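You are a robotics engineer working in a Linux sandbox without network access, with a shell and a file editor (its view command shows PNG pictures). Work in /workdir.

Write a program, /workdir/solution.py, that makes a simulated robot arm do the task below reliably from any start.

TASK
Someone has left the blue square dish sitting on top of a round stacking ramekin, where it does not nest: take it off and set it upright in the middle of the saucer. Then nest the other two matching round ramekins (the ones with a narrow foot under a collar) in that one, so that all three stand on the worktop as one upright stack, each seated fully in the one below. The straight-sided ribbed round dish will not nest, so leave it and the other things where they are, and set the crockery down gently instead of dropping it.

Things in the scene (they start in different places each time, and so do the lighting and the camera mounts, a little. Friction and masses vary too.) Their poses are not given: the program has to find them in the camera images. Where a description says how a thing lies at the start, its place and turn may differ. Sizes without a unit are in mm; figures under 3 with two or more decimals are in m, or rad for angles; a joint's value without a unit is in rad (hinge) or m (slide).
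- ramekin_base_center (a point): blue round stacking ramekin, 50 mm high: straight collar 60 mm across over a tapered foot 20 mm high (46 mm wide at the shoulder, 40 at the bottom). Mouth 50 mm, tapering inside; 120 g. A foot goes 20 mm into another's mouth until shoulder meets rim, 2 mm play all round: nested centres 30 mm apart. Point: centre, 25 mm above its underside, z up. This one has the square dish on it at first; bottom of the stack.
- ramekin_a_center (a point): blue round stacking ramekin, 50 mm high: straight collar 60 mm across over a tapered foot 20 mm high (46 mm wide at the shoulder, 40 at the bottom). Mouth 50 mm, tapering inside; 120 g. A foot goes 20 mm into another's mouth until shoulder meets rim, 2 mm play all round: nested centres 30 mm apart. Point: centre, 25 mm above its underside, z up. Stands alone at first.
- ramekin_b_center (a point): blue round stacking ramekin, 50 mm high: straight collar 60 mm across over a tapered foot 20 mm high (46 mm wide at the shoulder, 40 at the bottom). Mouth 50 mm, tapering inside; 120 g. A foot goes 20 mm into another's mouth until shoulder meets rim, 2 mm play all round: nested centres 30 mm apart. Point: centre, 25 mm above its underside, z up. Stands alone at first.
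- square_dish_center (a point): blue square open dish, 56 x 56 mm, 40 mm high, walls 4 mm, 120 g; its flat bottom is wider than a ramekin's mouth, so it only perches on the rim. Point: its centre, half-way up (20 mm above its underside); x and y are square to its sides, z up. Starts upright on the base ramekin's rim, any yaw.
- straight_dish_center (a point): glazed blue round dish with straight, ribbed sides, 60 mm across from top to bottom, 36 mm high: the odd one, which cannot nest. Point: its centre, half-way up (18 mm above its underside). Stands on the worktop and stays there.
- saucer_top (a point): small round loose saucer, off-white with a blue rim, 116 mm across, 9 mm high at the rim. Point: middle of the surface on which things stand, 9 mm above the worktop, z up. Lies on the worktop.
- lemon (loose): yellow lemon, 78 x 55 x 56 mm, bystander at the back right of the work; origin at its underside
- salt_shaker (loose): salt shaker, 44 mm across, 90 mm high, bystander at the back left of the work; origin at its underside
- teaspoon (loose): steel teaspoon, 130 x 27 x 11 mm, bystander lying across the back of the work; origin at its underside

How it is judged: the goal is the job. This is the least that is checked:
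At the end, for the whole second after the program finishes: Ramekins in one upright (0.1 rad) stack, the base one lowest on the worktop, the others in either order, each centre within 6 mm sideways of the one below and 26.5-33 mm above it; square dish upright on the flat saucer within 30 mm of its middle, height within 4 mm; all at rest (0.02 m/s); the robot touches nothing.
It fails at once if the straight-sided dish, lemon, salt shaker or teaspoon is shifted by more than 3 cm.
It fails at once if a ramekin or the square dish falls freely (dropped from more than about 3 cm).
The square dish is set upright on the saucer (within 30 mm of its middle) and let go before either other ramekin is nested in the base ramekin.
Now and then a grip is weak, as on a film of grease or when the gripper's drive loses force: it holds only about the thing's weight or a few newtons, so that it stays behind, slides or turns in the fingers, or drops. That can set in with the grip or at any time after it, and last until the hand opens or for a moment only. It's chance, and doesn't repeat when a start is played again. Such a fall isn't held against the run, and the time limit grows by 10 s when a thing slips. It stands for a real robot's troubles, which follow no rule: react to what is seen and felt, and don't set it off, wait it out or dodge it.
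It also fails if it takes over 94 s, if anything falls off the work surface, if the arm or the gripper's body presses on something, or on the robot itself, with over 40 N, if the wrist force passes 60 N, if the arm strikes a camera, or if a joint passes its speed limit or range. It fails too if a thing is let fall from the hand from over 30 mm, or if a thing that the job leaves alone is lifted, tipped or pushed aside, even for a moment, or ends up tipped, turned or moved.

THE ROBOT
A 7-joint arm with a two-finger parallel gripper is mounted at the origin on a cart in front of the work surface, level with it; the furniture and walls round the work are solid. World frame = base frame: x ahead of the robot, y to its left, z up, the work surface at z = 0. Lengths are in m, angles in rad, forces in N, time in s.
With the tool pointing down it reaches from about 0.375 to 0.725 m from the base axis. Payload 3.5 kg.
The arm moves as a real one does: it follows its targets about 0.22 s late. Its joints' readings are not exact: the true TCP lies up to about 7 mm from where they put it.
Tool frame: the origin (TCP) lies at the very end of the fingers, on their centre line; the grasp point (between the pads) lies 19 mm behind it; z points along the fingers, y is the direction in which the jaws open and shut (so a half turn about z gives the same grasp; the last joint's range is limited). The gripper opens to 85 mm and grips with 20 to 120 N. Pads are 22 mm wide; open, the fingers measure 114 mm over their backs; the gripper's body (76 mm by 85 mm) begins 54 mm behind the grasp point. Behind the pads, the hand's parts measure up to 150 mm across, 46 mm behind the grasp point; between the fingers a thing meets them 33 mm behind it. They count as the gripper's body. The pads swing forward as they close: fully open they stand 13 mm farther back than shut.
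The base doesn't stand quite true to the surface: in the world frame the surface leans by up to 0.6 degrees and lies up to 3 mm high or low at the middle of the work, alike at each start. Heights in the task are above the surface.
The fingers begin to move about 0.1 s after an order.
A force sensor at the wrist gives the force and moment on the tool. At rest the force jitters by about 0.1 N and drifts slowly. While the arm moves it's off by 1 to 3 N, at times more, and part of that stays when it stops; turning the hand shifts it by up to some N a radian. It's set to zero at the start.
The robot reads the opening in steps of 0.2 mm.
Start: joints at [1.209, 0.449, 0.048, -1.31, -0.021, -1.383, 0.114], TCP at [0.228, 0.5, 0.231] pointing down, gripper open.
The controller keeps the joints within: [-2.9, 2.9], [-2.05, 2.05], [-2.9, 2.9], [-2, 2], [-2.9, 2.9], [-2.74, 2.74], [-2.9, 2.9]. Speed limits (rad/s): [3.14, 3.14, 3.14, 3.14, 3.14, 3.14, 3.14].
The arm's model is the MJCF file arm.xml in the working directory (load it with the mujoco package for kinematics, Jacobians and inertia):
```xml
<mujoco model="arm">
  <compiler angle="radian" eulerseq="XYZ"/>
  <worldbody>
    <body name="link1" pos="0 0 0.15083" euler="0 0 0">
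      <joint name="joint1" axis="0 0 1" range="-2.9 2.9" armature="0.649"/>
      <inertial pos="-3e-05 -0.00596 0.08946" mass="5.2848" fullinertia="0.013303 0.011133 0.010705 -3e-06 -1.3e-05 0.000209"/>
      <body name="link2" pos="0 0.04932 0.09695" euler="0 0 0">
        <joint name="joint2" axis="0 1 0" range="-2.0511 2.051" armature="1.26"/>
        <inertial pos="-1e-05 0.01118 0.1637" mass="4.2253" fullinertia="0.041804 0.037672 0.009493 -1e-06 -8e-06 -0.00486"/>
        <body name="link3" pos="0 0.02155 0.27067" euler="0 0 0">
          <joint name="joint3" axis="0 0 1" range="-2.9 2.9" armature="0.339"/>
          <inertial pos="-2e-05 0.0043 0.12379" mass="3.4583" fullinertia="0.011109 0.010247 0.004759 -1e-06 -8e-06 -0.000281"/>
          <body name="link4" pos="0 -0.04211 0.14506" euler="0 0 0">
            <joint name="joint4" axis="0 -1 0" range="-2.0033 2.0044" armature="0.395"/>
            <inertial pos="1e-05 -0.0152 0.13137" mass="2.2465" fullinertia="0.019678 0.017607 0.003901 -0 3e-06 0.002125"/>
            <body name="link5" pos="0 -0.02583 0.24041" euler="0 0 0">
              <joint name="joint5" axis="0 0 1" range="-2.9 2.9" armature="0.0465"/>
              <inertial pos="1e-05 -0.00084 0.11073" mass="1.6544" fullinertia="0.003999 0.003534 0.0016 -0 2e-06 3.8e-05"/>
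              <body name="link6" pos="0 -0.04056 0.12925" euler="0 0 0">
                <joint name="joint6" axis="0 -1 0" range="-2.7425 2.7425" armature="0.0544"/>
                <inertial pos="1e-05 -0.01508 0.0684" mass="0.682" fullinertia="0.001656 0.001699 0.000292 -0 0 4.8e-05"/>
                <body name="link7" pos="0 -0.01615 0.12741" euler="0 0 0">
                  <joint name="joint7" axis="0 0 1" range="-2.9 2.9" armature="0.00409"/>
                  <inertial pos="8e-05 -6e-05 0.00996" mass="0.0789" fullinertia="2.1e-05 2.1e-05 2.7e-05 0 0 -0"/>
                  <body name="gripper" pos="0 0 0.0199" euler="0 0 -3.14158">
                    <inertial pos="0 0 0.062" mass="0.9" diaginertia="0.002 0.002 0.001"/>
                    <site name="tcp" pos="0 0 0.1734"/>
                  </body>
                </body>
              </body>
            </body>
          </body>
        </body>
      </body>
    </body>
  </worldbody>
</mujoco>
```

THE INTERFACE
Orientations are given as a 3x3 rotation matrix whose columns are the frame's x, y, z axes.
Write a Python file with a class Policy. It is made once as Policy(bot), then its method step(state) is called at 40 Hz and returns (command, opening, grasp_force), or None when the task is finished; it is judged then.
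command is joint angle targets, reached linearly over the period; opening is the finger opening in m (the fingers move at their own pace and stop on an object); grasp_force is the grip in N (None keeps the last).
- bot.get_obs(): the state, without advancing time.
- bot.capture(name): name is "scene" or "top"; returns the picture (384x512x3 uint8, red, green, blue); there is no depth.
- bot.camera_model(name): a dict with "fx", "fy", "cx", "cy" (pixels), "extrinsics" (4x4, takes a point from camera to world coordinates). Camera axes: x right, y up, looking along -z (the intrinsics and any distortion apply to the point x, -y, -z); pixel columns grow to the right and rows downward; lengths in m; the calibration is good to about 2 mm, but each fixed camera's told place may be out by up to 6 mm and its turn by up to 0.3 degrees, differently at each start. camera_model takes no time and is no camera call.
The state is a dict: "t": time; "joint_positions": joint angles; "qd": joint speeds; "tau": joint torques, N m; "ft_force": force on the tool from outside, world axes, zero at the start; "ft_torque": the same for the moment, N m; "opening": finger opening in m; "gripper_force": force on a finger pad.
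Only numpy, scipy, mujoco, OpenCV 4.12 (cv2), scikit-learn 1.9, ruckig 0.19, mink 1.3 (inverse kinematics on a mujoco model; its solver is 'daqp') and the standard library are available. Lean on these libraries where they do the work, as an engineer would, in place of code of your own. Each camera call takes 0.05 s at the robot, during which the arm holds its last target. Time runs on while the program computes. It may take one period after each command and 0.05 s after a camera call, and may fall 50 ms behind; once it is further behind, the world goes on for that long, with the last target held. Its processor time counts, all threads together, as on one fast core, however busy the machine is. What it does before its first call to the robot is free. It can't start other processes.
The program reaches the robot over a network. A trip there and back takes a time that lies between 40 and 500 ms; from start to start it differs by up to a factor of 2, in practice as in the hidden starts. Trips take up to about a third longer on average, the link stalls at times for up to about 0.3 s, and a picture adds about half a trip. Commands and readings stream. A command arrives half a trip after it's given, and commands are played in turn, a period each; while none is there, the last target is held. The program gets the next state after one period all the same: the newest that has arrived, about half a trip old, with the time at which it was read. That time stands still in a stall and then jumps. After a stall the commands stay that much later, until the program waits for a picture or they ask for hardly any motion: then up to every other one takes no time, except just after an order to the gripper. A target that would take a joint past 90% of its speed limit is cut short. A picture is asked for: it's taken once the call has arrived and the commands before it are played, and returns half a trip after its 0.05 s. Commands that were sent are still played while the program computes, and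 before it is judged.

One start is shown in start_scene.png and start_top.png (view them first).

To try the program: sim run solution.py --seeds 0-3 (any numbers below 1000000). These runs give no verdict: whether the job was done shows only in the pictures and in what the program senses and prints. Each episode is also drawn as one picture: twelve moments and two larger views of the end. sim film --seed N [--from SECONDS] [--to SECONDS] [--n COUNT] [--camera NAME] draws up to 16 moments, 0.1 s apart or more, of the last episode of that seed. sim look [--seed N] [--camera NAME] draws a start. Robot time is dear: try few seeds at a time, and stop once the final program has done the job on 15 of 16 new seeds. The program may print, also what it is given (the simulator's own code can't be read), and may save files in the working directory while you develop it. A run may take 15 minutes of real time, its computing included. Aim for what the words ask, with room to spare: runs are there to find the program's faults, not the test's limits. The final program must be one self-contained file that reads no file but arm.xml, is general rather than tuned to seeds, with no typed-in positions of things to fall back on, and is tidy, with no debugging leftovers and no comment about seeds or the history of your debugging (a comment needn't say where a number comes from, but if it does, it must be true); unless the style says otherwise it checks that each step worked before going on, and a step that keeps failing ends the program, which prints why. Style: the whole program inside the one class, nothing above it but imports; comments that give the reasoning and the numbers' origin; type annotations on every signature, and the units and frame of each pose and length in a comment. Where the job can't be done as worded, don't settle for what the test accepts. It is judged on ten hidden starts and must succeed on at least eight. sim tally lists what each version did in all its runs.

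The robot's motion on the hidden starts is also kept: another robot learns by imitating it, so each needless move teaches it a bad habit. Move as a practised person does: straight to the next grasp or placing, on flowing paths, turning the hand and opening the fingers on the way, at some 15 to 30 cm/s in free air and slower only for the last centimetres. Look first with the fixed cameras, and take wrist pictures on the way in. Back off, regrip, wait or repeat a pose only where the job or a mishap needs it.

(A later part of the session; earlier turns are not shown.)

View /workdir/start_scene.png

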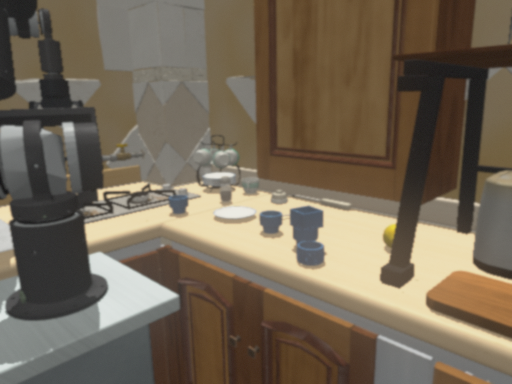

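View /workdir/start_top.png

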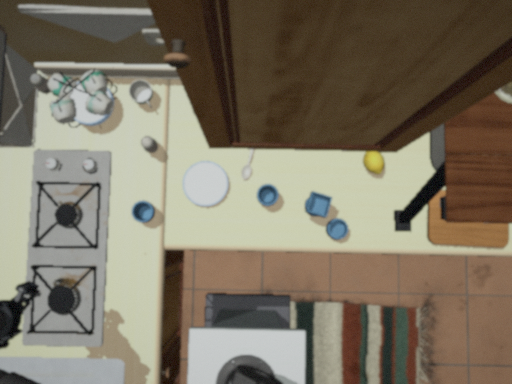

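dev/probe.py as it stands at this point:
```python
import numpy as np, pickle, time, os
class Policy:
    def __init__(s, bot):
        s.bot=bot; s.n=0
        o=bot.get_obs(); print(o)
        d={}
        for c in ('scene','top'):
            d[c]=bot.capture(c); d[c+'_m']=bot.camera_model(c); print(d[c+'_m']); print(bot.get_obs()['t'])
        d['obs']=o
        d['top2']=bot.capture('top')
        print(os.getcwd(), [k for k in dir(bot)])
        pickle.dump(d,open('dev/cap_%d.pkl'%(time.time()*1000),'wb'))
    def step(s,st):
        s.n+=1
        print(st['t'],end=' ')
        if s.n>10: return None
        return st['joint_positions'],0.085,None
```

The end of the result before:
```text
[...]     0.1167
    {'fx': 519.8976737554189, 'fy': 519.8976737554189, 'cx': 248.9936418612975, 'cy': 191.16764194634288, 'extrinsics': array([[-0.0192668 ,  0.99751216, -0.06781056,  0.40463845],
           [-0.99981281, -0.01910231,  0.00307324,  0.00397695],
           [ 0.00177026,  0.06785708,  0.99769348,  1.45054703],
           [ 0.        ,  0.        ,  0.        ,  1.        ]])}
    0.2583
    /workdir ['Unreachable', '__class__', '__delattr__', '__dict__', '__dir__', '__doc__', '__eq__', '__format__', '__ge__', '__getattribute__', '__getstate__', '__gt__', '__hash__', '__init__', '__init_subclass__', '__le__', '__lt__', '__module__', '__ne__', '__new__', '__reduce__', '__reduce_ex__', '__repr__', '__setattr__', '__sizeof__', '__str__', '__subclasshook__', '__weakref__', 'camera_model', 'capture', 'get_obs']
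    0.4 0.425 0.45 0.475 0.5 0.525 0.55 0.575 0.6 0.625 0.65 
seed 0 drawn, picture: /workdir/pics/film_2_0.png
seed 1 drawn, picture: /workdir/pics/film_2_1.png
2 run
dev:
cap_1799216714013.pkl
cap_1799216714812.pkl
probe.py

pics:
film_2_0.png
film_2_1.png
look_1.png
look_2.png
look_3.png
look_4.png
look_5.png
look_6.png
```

```bash
cd /workdir; python -c "
import cv2,numpy as np
ims=[cv2.imread(f'pics/look_{i}.png') for i in range(1,7)]
print(ims[0].shape)
cv2.imwrite('dev/m.png',np.vstack([np.hstack(ims[i:i+2]) for i in (0,2,4)]))
"
```

View /workdir/dev/m.png

View /workdir/pics/film_2_0.png

```text
(384, 512, 3)
```

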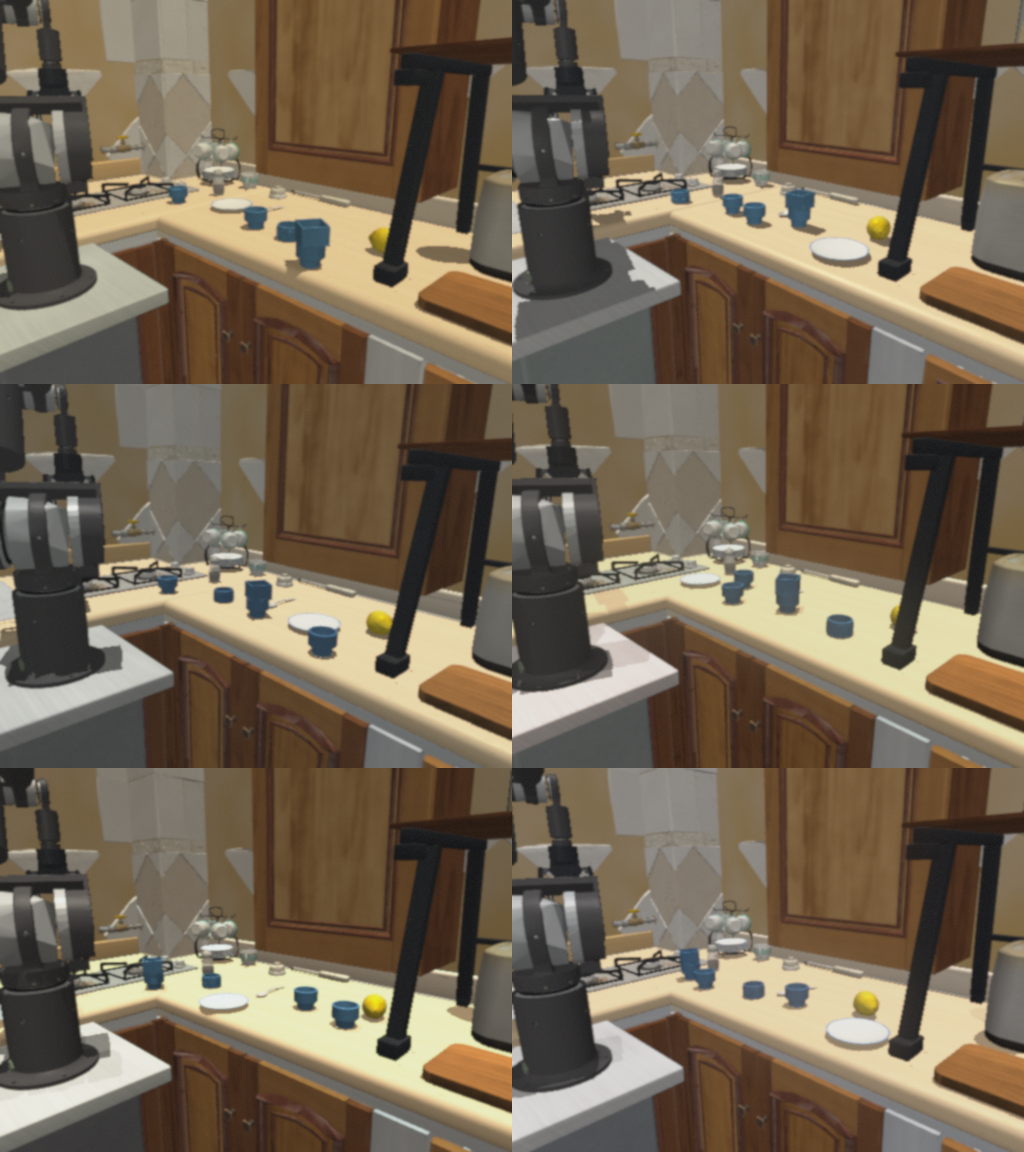

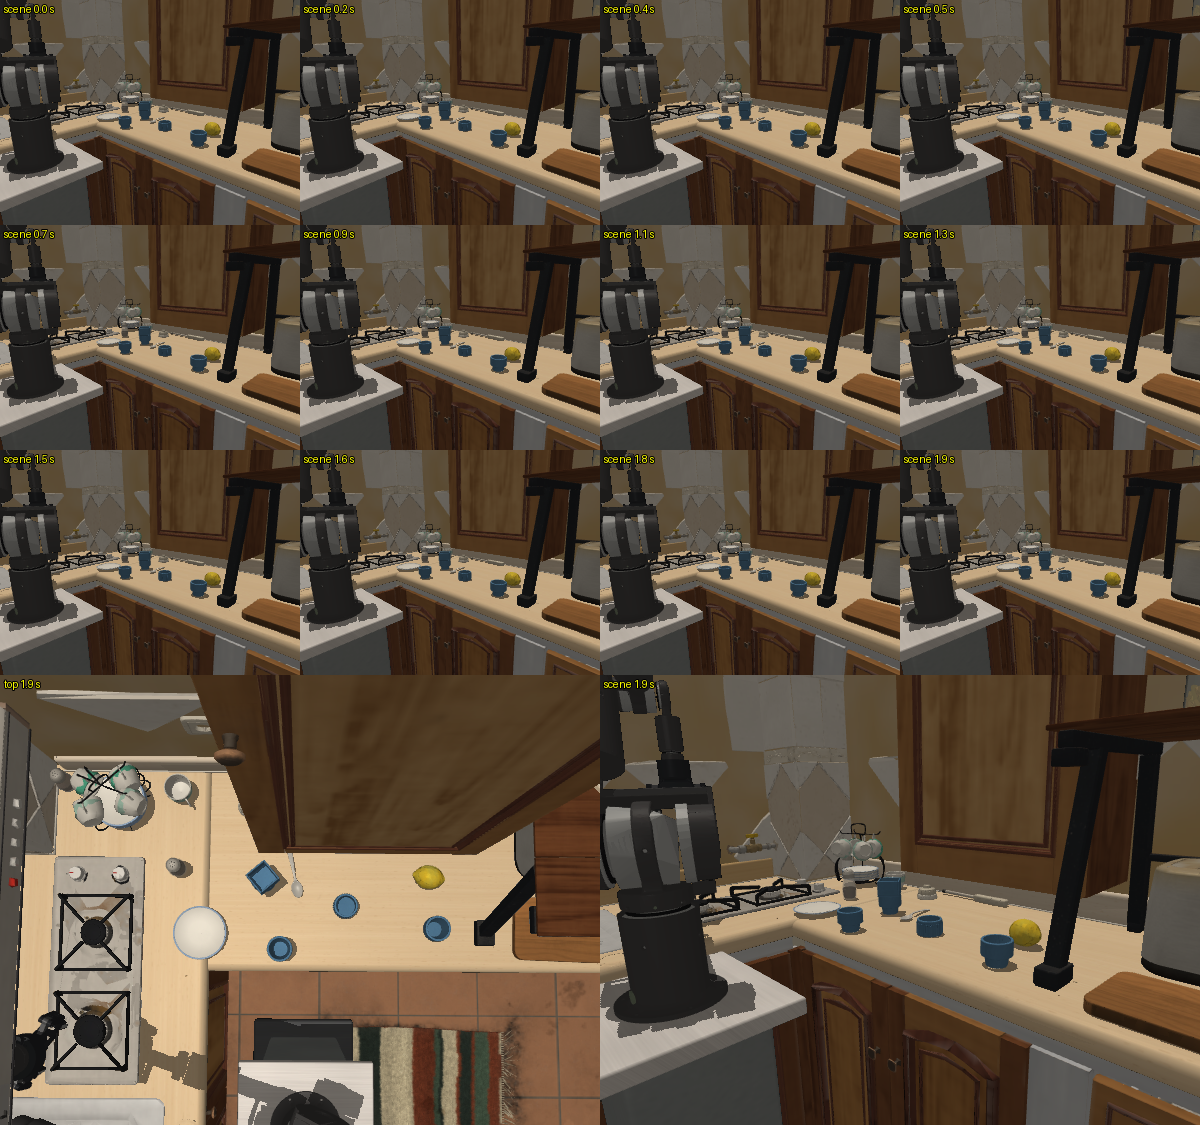

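```bash
cd /workdir; cat > dev/probe.py <<'E'
import numpy as np, pickle, time, os
class Policy:
    def __init__(s, bot):
        o=bot.get_obs()
        d={}
        for c in ('scene','top'):
            d[c]=bot.capture(c); d[c+'_m']=bot.camera_model(c)
        d['obs']=o
        print(o['joint_positions'].round(4), bot.get_obs()['t'])
        pickle.dump(d,open('dev/cap_%d.pkl'%(time.time()*1000),'wb'))
    def step(s,st):
        return None
E
sim run dev/probe.py --seeds 2-13 | grep -v picture | grep '\['; python -c "
import cv2,numpy as np,glob,pickle
D=[pickle.load(open(f,'rb')) for f in sorted(glob.glob('dev/cap_*'))]
ims=[cv2.resize(d['top'][110:270,90:450,::-1],None,fx=1.5,fy=1.5,interpolation=cv2.INTER_CUBIC) for d in D]+[np.zeros((240,540,3),np.uint8)]
cv2.imwrite('dev/m.png',np.vstack([np.hstack(ims[i:i+3]) for i in range(0,15,3)]))
d=D[0]
cv2.imwrite('dev/m2.png',np.vstack([cv2.resize(d['top'][130:260,140:410,::-1],None,fx=5,fy=5,interpolation=cv2.INTER_NEAREST),cv2.resize(d['scene'][170:290,140:410,::-1],None,fx=5,fy=5,interpolation=cv2.INTER_NEAREST)]))
for d in D: print(d['top_m']['extrinsics'][:3,3].round(3),d['scene_m']['extrinsics'][:3,3].round(3),d['top_m']['fx'])
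"
```

View /workdir/dev/m.png

View /workdir/dev/m2.png

```text
    [ 1.2114  0.4489  0.0505 -1.31   -0.0212 -1.3832  0.1144] 0.2333
    [ 1.2114  0.4489  0.0505 -1.31   -0.0212 -1.3832  0.1144] 0.225
    [ 1.2114  0.4489  0.0505 -1.31   -0.0212 -1.3832  0.1144] 0.275
    [ 1.2114  0.4489  0.0505 -1.31   -0.0212 -1.3832  0.1144] 0.275
    [ 1.2114  0.4489  0.0505 -1.31   -0.0212 -1.3832  0.1144] 0.2167
    [ 1.2114  0.4489  0.0505 -1.31   -0.0212 -1.3832  0.1144] 0.2917
    [ 1.2114  0.4489  0.0505 -1.31   -0.0212 -1.3832  0.1144] 0.2333
    [ 1.2114  0.4489  0.0505 -1.31   -0.0212 -1.3832  0.1144] 0.2583
    [ 1.2114  0.4489  0.0505 -1.31   -0.0212 -1.3832  0.1144] 0.2417
    [ 1.2114  0.4489  0.0505 -1.31   -0.0212 -1.3832  0.1144] 0.275
    [ 1.2114  0.4489  0.0505 -1.31   -0.0212 -1.3832  0.1144] 0.2583
    [ 1.2114  0.4489  0.0505 -1.31   -0.0212 -1.3832  0.1144] 0.2333
[0.405 0.004 1.451] [-0.186 -0.731  0.329] 519.8976737554189
[0.405 0.015 1.455] [-0.202 -0.75   0.326] 519.8976737554189
[ 0.406 -0.004  1.474] [-0.198 -0.738  0.339] 519.8976737554189
[0.407 0.002 1.447] [-0.191 -0.727  0.35 ] 519.8976737554189
[0.381 0.002 1.477] [-0.196 -0.722  0.327] 519.8976737554189
[ 0.391 -0.004  1.479] [-0.207 -0.75   0.334] 519.8976737554189
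[ 0.389 -0.016  1.478] [-0.185 -0.722  0.351] 519.8976737554189
[0.38  0.009 1.469] [-0.217 -0.73   0.346] 519.8976737554189
[0.406 0.013 1.447] [-0.216 -0.743  0.323] 519.8976737554189
[ 0.379 -0.002  1.474] [-0.206 -0.717  0.327] 519.8976737554189
[ 3.940e-01 -1.000e-03  1.481e+00] [-0.216 -0.728  0.325] 519.8976737554189
[3.820e-01 1.000e-03 1.449e+00] [-0.215 -0.726  0.347] 519.8976737554189
[ 0.386 -0.005  1.48 ] [-0.186 -0.734  0.341] 519.8976737554189
[ 0.405 -0.012  1.457] [-0.198 -0.732  0.328] 519.8976737554189
```

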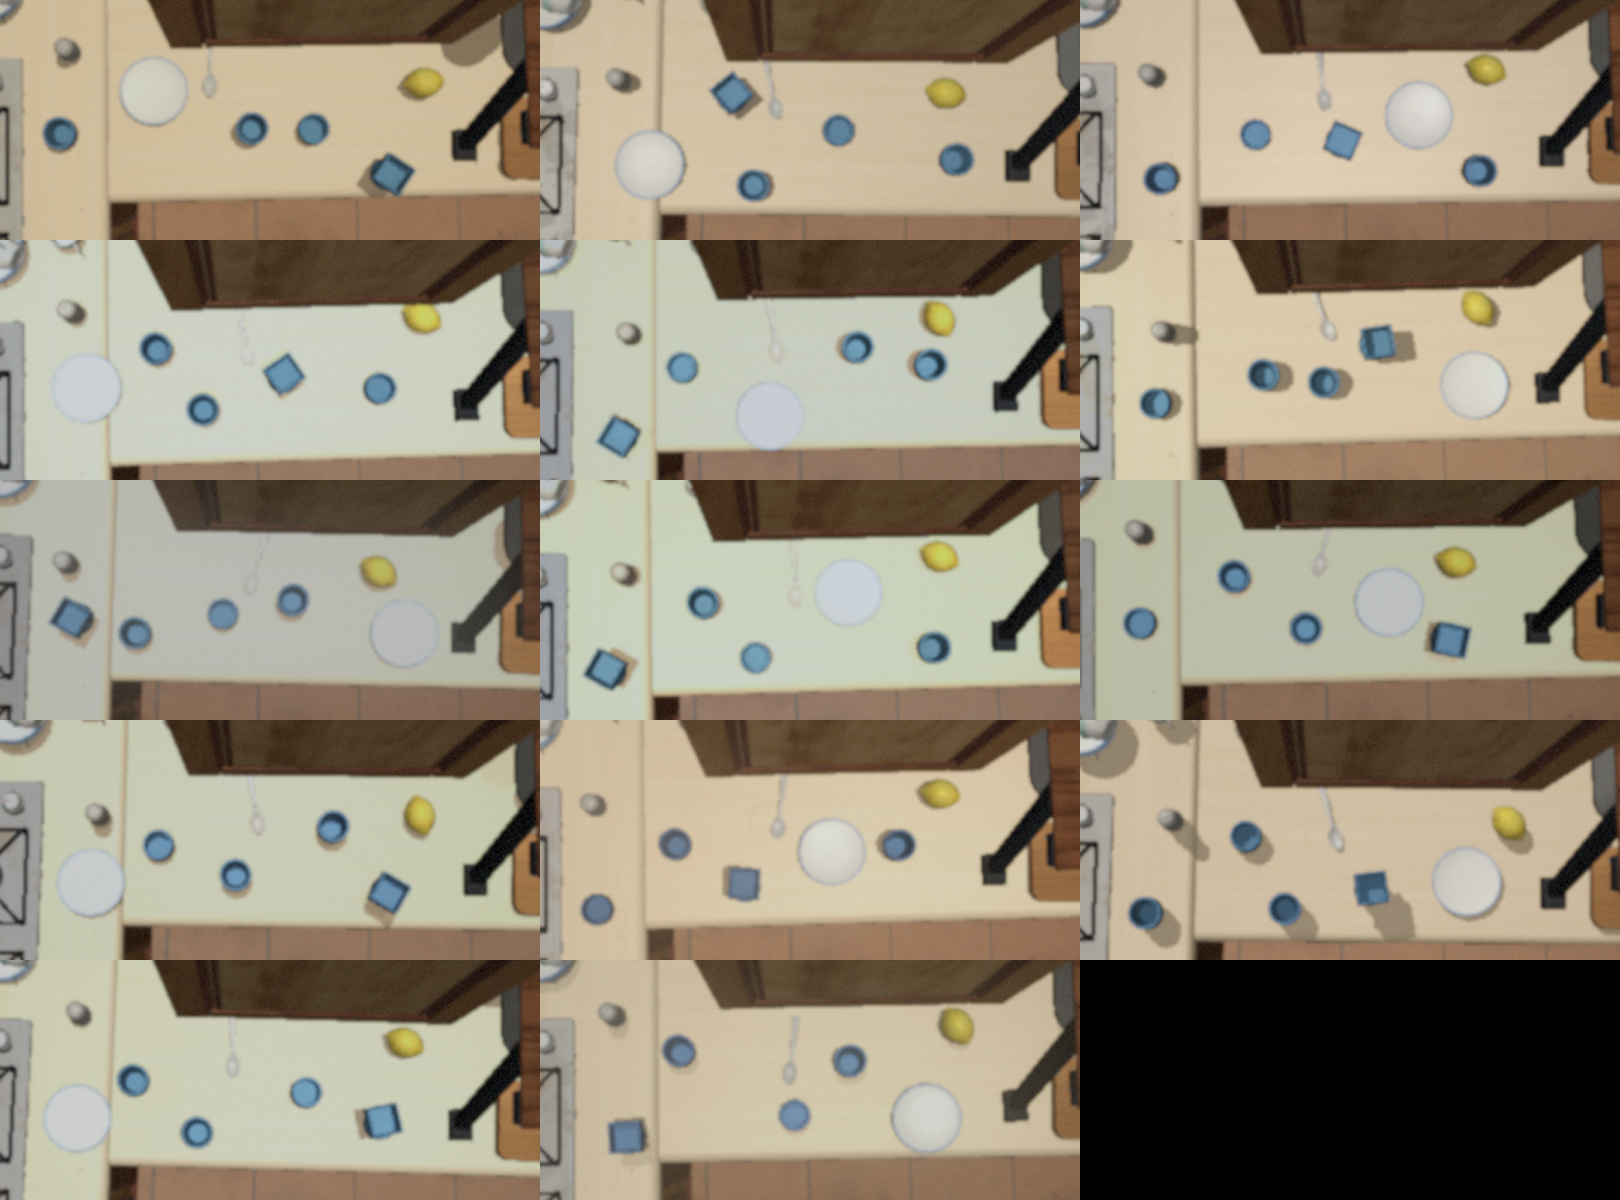

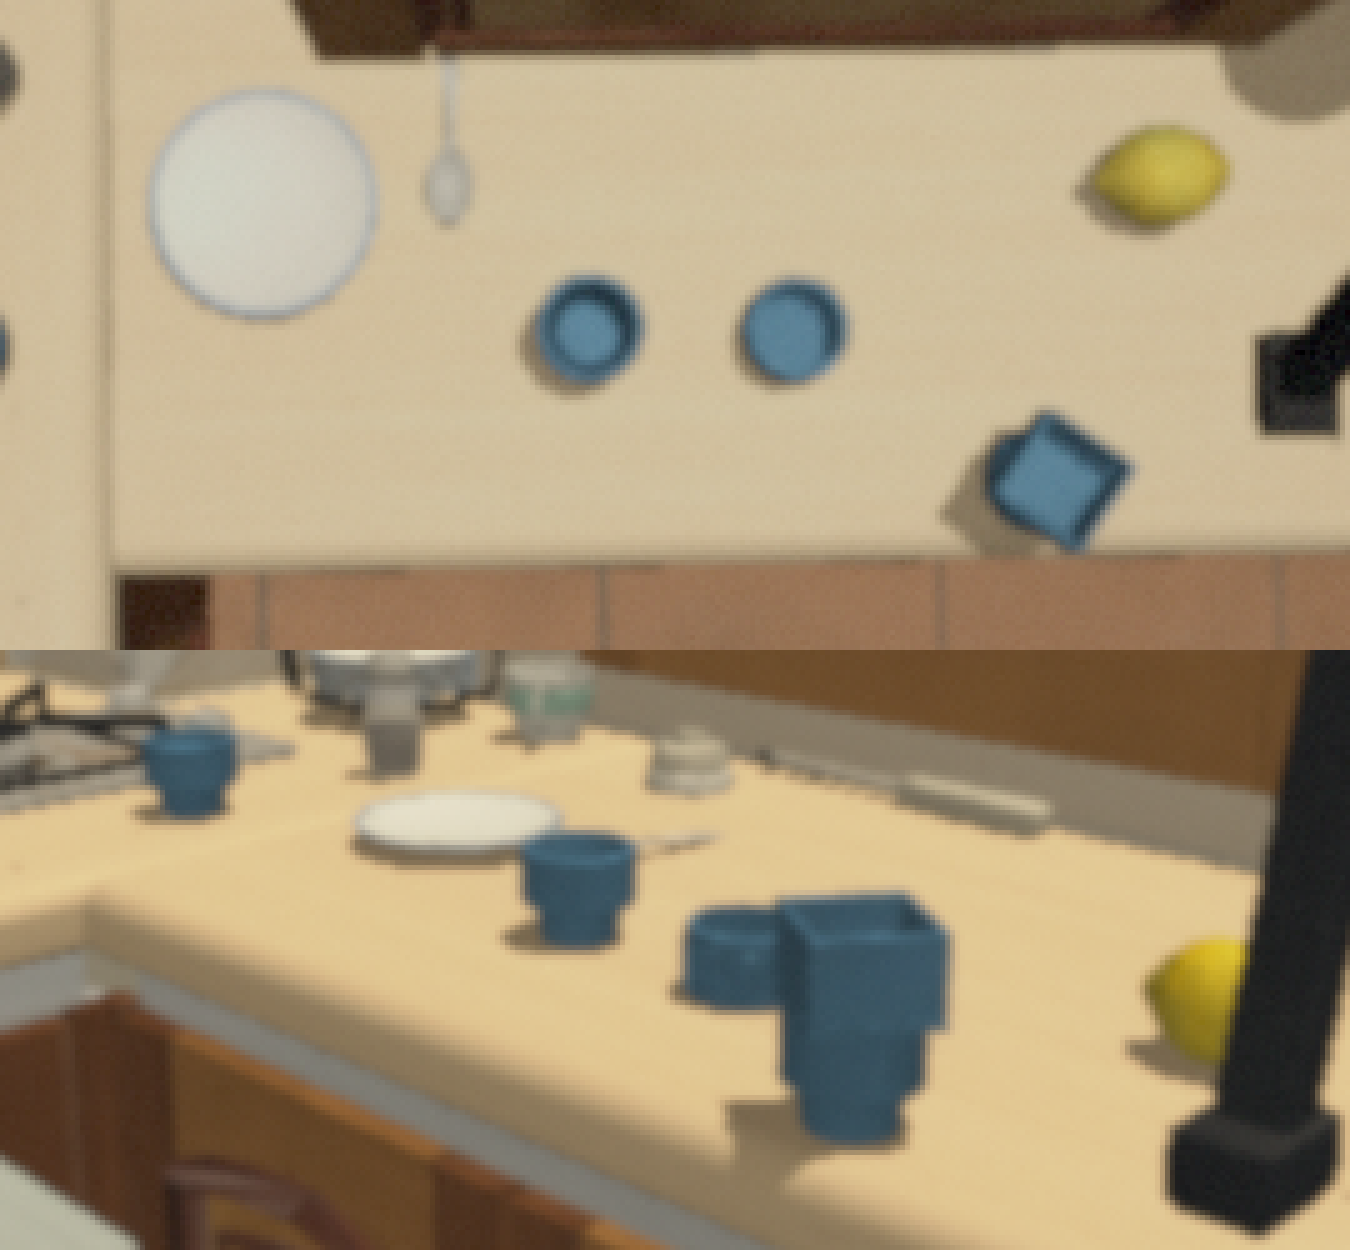

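```bash
cd /workdir; python -c "
import cv2,numpy as np,glob,pickle
D=[pickle.load(open(f,'rb')) for f in sorted(glob.glob('dev/cap_*'))]
d=D[1]
cv2.imwrite('dev/m.png',np.vstack([cv2.resize(d[c][:300,:,::-1],None,fx=3,fy=3,interpolation=cv2.INTER_CUBIC) for c in ('top','scene')]))
"
```

View /workdir/dev/m.png

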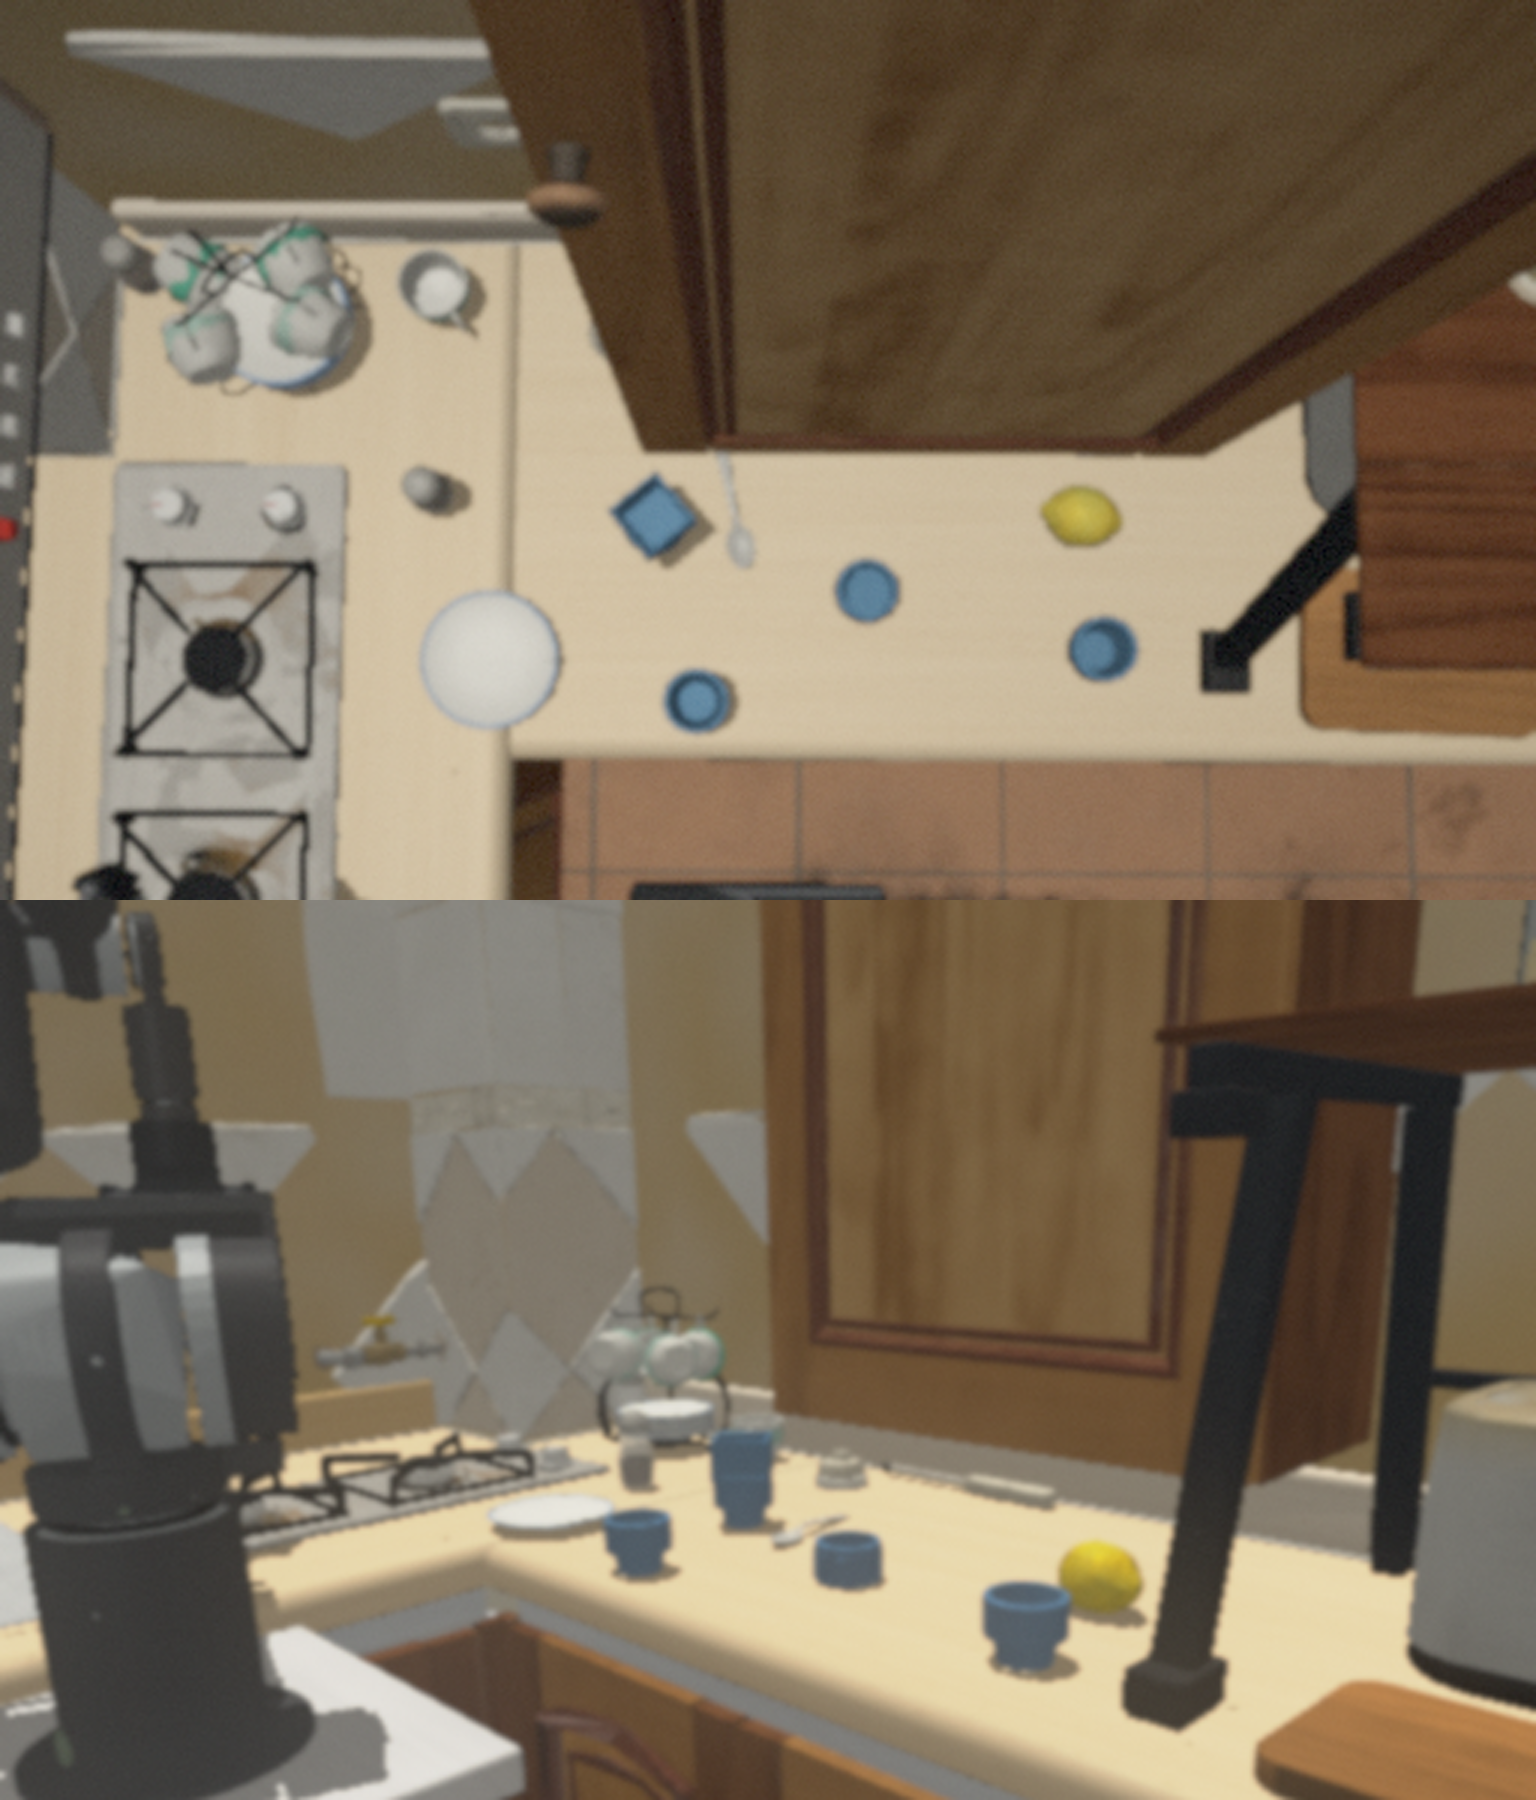

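```bash
cd /workdir; cat > dev/geo.py <<'E'
import cv2,numpy as np,glob,pickle
def ray(m,u,v):
    E=m['extrinsics']; d=E[:3,:3]@np.array([(u-m['cx'])/m['fx'],-(v-m['cy'])/m['fy'],-1]); return E[:3,3],d/np.linalg.norm(d)
def proj(m,P):
    E=m['extrinsics']; p=(np.atleast_2d(P)-E[:3,3])@E[:3,:3]
    return np.c_[m['cx']+m['fx']*p[:,0]/-p[:,2],m['cy']-m['fy']*p[:,1]/-p[:,2]]
def tri(rs):
    A=sum(np.eye(3)-np.outer(d,d) for o,d in rs); b=sum((np.eye(3)-np.outer(d,d))@o for o,d in rs)
    p=np.linalg.solve(A,b); return p,[np.linalg.norm(np.cross(p-o,d)) for o,d in rs]
def caps(): return [pickle.load(open(f,'rb')) for f in sorted(glob.glob('dev/cap_*'))]
E
PYTHONPATH=dev python -c "
from geo import *
d=caps()[1]
for n,a,b in [('cupL',(645,451),(777,1413)),('cupR',(1205,455),(1258,1484)),('shelf',(1362,667),(1157,1036)),('foot',(1202,691),(1125,1683)),('salt',(425,487),(634,1412))]:
    print(n,tri([ray(d['top_m'],a[0]/3,a[1]/3),ray(d['scene_m'],b[0]/3,b[1]/3-300)]))
def pl(u,v,z):
    o,r=ray(d['top_m'],u/3,v/3); return o+r*(z-o[2])/r[2]
print(pl(655,515,.09),pl(490,660,.009),pl(697,700,.05),pl(867,590,.036),pl(1103,650,.05),pl(1080,515,.03))
o,r=ray(d['top_m'],566/3,205/3); print([o+r*(z-o[2])/r[2] for z in (.4,.5,.6,.7,.8)])
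o,r=ray(d['top_m'],548/3,200/3); print([o+r*(z-o[2])/r[2] for z in (.4,.5,.6,.7,.8)])
"
```

```text
Traceback (most recent call last):
  File "<string>", line 2, in <module>
    from geo import *
  File "/workdir/dev/geo.py", line 1, in <module>
    import cv2,numpy as np,glob,pickle
ModuleNotFoundError: No module named 'cv2'
```

```bash
cd /workdir; cat > dev/t1.py <<'E'
from geo import *
d=caps()[1]
for n,a,b in [('cupL',(645,451),(777,1413)),('cupR',(1205,455),(1258,1484)),('shelf',(1362,667),(1157,1036)),('foot',(1202,691),(1125,1683)),('salt',(425,487),(634,1412))]:
    print(n,tri([ray(d['top_m'],a[0]/3,a[1]/3),ray(d['scene_m'],b[0]/3,b[1]/3-300)]))
def pl(u,v,z):
    o,r=ray(d['top_m'],u/3,v/3); return o+r*(z-o[2])/r[2]
print(pl(655,515,.09),pl(490,660,.009),pl(697,700,.05),pl(867,590,.036),pl(1103,650,.05),pl(1080,515,.03))
o,r=ray(d['top_m'],566/3,205/3); print([o+r*(z-o[2])/r[2] for z in (.4,.5,.6,.7,.8)])
o,r=ray(d['top_m'],566/3,150/3); print([o+r*(z-o[2])/r[2] for z in (.4,.5,.6,.7,.8)])
E
python dev/t1.py
```

```text
cupL (array([0.63691101, 0.1047683 , 0.10719979]), [np.float64(0.002041364236185003), np.float64(0.002041364236185)])
cupR (array([ 0.63605742, -0.3886633 ,  0.10530481]), [np.float64(0.005382510491878907), np.float64(0.005382510491878768)])
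shelf (array([ 0.44028822, -0.40190018,  0.40074703]), [np.float64(0.003093335183410134), np.float64(0.003093335183410078)])
foot (array([ 0.43063872, -0.40318233,  0.02117118]), [np.float64(0.003135873102647359), np.float64(0.00313587310264726)])
salt (array([0.60621339, 0.30020025, 0.09266828]), [np.float64(0.0011378294762101387), np.float64(0.0011378294762098323)])
[0.58128896 0.09802136 0.09      ] [0.45600744 0.25476596 0.009     ] [0.4191595  0.06139957 0.05      ] [ 0.5197819  -0.09273289  0.036     ] [ 0.46500105 -0.30389011  0.05      ] [ 0.59002225 -0.28951083  0.03      ]
[array([0.757968 , 0.1426379, 0.4      ]), array([0.72450133, 0.13050746, 0.5       ]), array([0.69103465, 0.11837702, 0.6       ]), array([0.65756797, 0.10624659, 0.7       ]), array([0.62410129, 0.09411615, 0.8       ])]
[array([0.79729372, 0.14315852, 0.4       ]), array([0.7600997 , 0.13097873, 0.5       ]), array([0.72290568, 0.11879895, 0.6       ]), array([0.68571166, 0.10661917, 0.7       ]), array([0.64851765, 0.09443939, 0.8       ])]
```

```bash
cd /workdir; cat > dev/explore.py <<'E'
import numpy as np, pickle, time, mujoco, mink
from scipy.spatial.transform import Rotation as Rot
class Policy:
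    def __init__(s, bot):
        s.m=mujoco.MjModel.from_xml_path('arm.xml'); s.c=mink.Configuration(s.m)
        s.task=mink.FrameTask('tcp','site',1.,.3); s.post=mink.PostureTask(s.m,np.array([0,0,.05,0,0,0,0])); s.post.set_target(np.zeros(7))
        s.bot=bot; s.st=bot.get_obs(); s.c.update(s.st['joint_positions'])
        T=s.c.get_transform_frame_to_world('tcp','site'); R=T.rotation().as_matrix(); print(R.round(3),T.translation())
        s.x=np.r_[T.translation(),np.arctan2(R[1,1],R[0,1])]
        s.log=[];s.caps=[];s.op=.085
        s.g=s.run()
    def ik(s,x):
        c,n=np.cos(x[3]),np.sin(x[3]); R=np.array([[-n,c,0],[c,n,0],[0,0,-1.]])
        s.task.set_target(mink.SE3.from_rotation_and_translation(mink.SO3.from_matrix(R),x[:3]))
        s.post.set_target(s.c.q*np.array([1,1,.97,1,1,1,1]))
        for _ in range(2): s.c.integrate_inplace(mink.solve_ik(s.c,[s.task,s.post],.025,'daqp',1e-8),.025)
        return s.c.q.copy()
    def cap(s):
        s.caps.append(dict(obs=s.st,x=s.x.copy(),**{c:s.bot.capture(c) for c in('top','scene')},**{c+'_m':s.bot.camera_model(c) for c in('top','scene')}))
    def run(s):
        s.cap()
        for x,op in [((.45,.28,.13,np.pi/2),.085),((.45,.28,.13,np.pi/4),.085),((.54,.1,.13,np.pi/2),.085),((.43,.05,.13,3*np.pi/4),.085),((.5,-.08,.13,np.pi/2),.06),((.45,-.26,.13,np.pi/4),.085)]:
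            a=s.x.copy(); x=np.array(x); n=int(40*max(1,np.linalg.norm((x-a)[:3])/.17)); s.op=op
            for i in range(1,n+25):
                u=min(1,i/n); s.x=a+(x-a)*u**3*(10-15*u+6*u*u); yield s.ik(s.x)
            s.cap()
        pickle.dump((s.caps,s.log),open('dev/exp_%d.pkl'%(time.time()*1000),'wb'))
    def step(s,st):
        s.st=st
        q=next(s.g,None)
        if q is None: return None
        s.log.append((st,q,s.x.copy(),s.op))
        return q,s.op,40
E
cat > dev/t2.py <<'E'
import sys;sys.path.insert(0,'dev')
import explore,numpy as np,time
class B:
    def get_obs(s): return dict(joint_positions=np.array([1.2114,0.4489,0.0505,-1.31,-0.0212,-1.3832,0.1144]))
    def capture(s,c): print(p.c.q.round(2),p.c.get_transform_frame_to_world('tcp','site').translation().round(4))
    def camera_model(s,c): pass
p=explore.Policy(B()); explore.pickle.dump=lambda *a:0
t=time.time();n=0
while p.step(B().get_obs()):n+=1
print(n,time.time()-t)
E
python dev/t2.py; rm dev/exp_*
```

```text
[[ 0.412  0.911 -0.001]
 [ 0.911 -0.412  0.   ]
 [-0.    -0.001 -1.   ]] [0.22609664 0.50155812 0.2311347 ]
[ 1.21  0.45  0.05 -1.31 -0.02 -1.38  0.11] [0.2261 0.5016 0.2311]
[ 1.21  0.45  0.05 -1.31 -0.02 -1.38  0.11] [0.2261 0.5016 0.2311]
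[ 0.66  0.49  0.   -1.54 -0.   -1.11 -2.48] [0.45 0.28 0.13]
[ 0.66  0.49  0.   -1.54 -0.   -1.11 -2.48] [0.45 0.28 0.13]
[ 0.66  0.49  0.   -1.54 -0.   -1.11 -1.7 ] [0.45 0.28 0.13]
[ 0.66  0.49  0.   -1.54 -0.   -1.11 -1.7 ] [0.45 0.28 0.13]
[ 0.28  0.53  0.   -1.47 -0.   -1.14 -2.86] [0.54 0.1  0.13]
[ 0.28  0.53  0.   -1.47 -0.   -1.14 -2.86] [0.54 0.1  0.13]
[-1.02  0.69  1.84 -2.   -0.61 -1.45 -2.9 ] [0.4516 0.0545 0.1407]
[-1.02  0.69  1.84 -2.   -0.61 -1.45 -2.9 ] [0.4516 0.0545 0.1407]
[-0.67  0.36  0.81 -1.8  -0.3  -1.1  -2.9 ] [ 0.5002 -0.0797  0.1298]
[-0.67  0.36  0.81 -1.8  -0.3  -1.1  -2.9 ] [ 0.5002 -0.0797  0.1298]
[-0.51  0.44  0.13 -1.61 -0.06 -1.1  -2.73] [ 0.45 -0.26  0.13]
[-0.51  0.44  0.13 -1.61 -0.06 -1.1  -2.73] [ 0.45 -0.26  0.13]
431 0.1318199634552002
```

```bash
cd /workdir; sed -i 's/,np.pi\/2),/,-np.pi\/2),/g; s/,np.pi\/4),.085),((.54/,-np.pi\/4),.085),((.54/; s/3\*np.pi\/4/-3*np.pi\/4/; s/-.26,.13,np.pi\/4/-.26,.13,-3*np.pi\/4/' dev/explore.py; python dev/t2.py | uniq; rm dev/exp_*; sim run dev/explore.py --seeds 0
python -c "
import cv2,numpy as np,glob,pickle
C,L=pickle.load(open(sorted(glob.glob('dev/exp_*'))[-1],'rb'))
ims=[np.hstack([cv2.resize(d['top'][110:300,90:420,::-1],None,fx=2,fy=2,interpolation=cv2.INTER_CUBIC),cv2.resize(d['scene'][70:260,110:400,::-1],None,fx=2,fy=2,interpolation=cv2.INTER_CUBIC)]) for d in C[1:]]
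cv2.imwrite('dev/m.png',np.vstack(ims[:3]));cv2.imwrite('dev/m2.png',np.vstack(ims[3:]))
"
```

View /workdir/dev/m.png

View /workdir/dev/m2.png

```text
[[ 0.412  0.911 -0.001]
 [ 0.911 -0.412  0.   ]
 [-0.    -0.001 -1.   ]] [0.22609664 0.50155812 0.2311347 ]
[ 1.21  0.45  0.05 -1.31 -0.02 -1.38  0.11] [0.2261 0.5016 0.2311]
[ 0.66  0.49  0.   -1.54 -0.   -1.11  0.66] [0.45 0.28 0.13]
[ 0.66  0.49  0.   -1.54 -0.   -1.11 -0.13] [0.45 0.28 0.13]
[ 0.28  0.53  0.   -1.47 -0.   -1.14  0.28] [0.54 0.1  0.13]
[ 0.24  0.28  0.   -1.85 -0.   -1.01  1.03] [0.43 0.05 0.13]
[-0.05  0.44  0.   -1.62 -0.   -1.08 -0.05] [ 0.5  -0.08  0.13]
[-0.42  0.47  0.   -1.57 -0.   -1.1   0.37] [ 0.45 -0.26  0.13]
431 0.13266539573669434
seed 0: ran (13.71 s)
  peaks (forces smoothed over 0.04 s; joint_speed as a share of its limit): {'wrist_N': 1.23, 'joint_speed': 0.57}
  printed:
    [[ 0.412  0.911 -0.001]
     [ 0.911 -0.412  0.   ]
     [-0.    -0.001 -1.   ]] [0.22610793 0.50154655 0.23111985]
seed 0 drawn, picture: /workdir/pics/film_15_0.png
1 run
```

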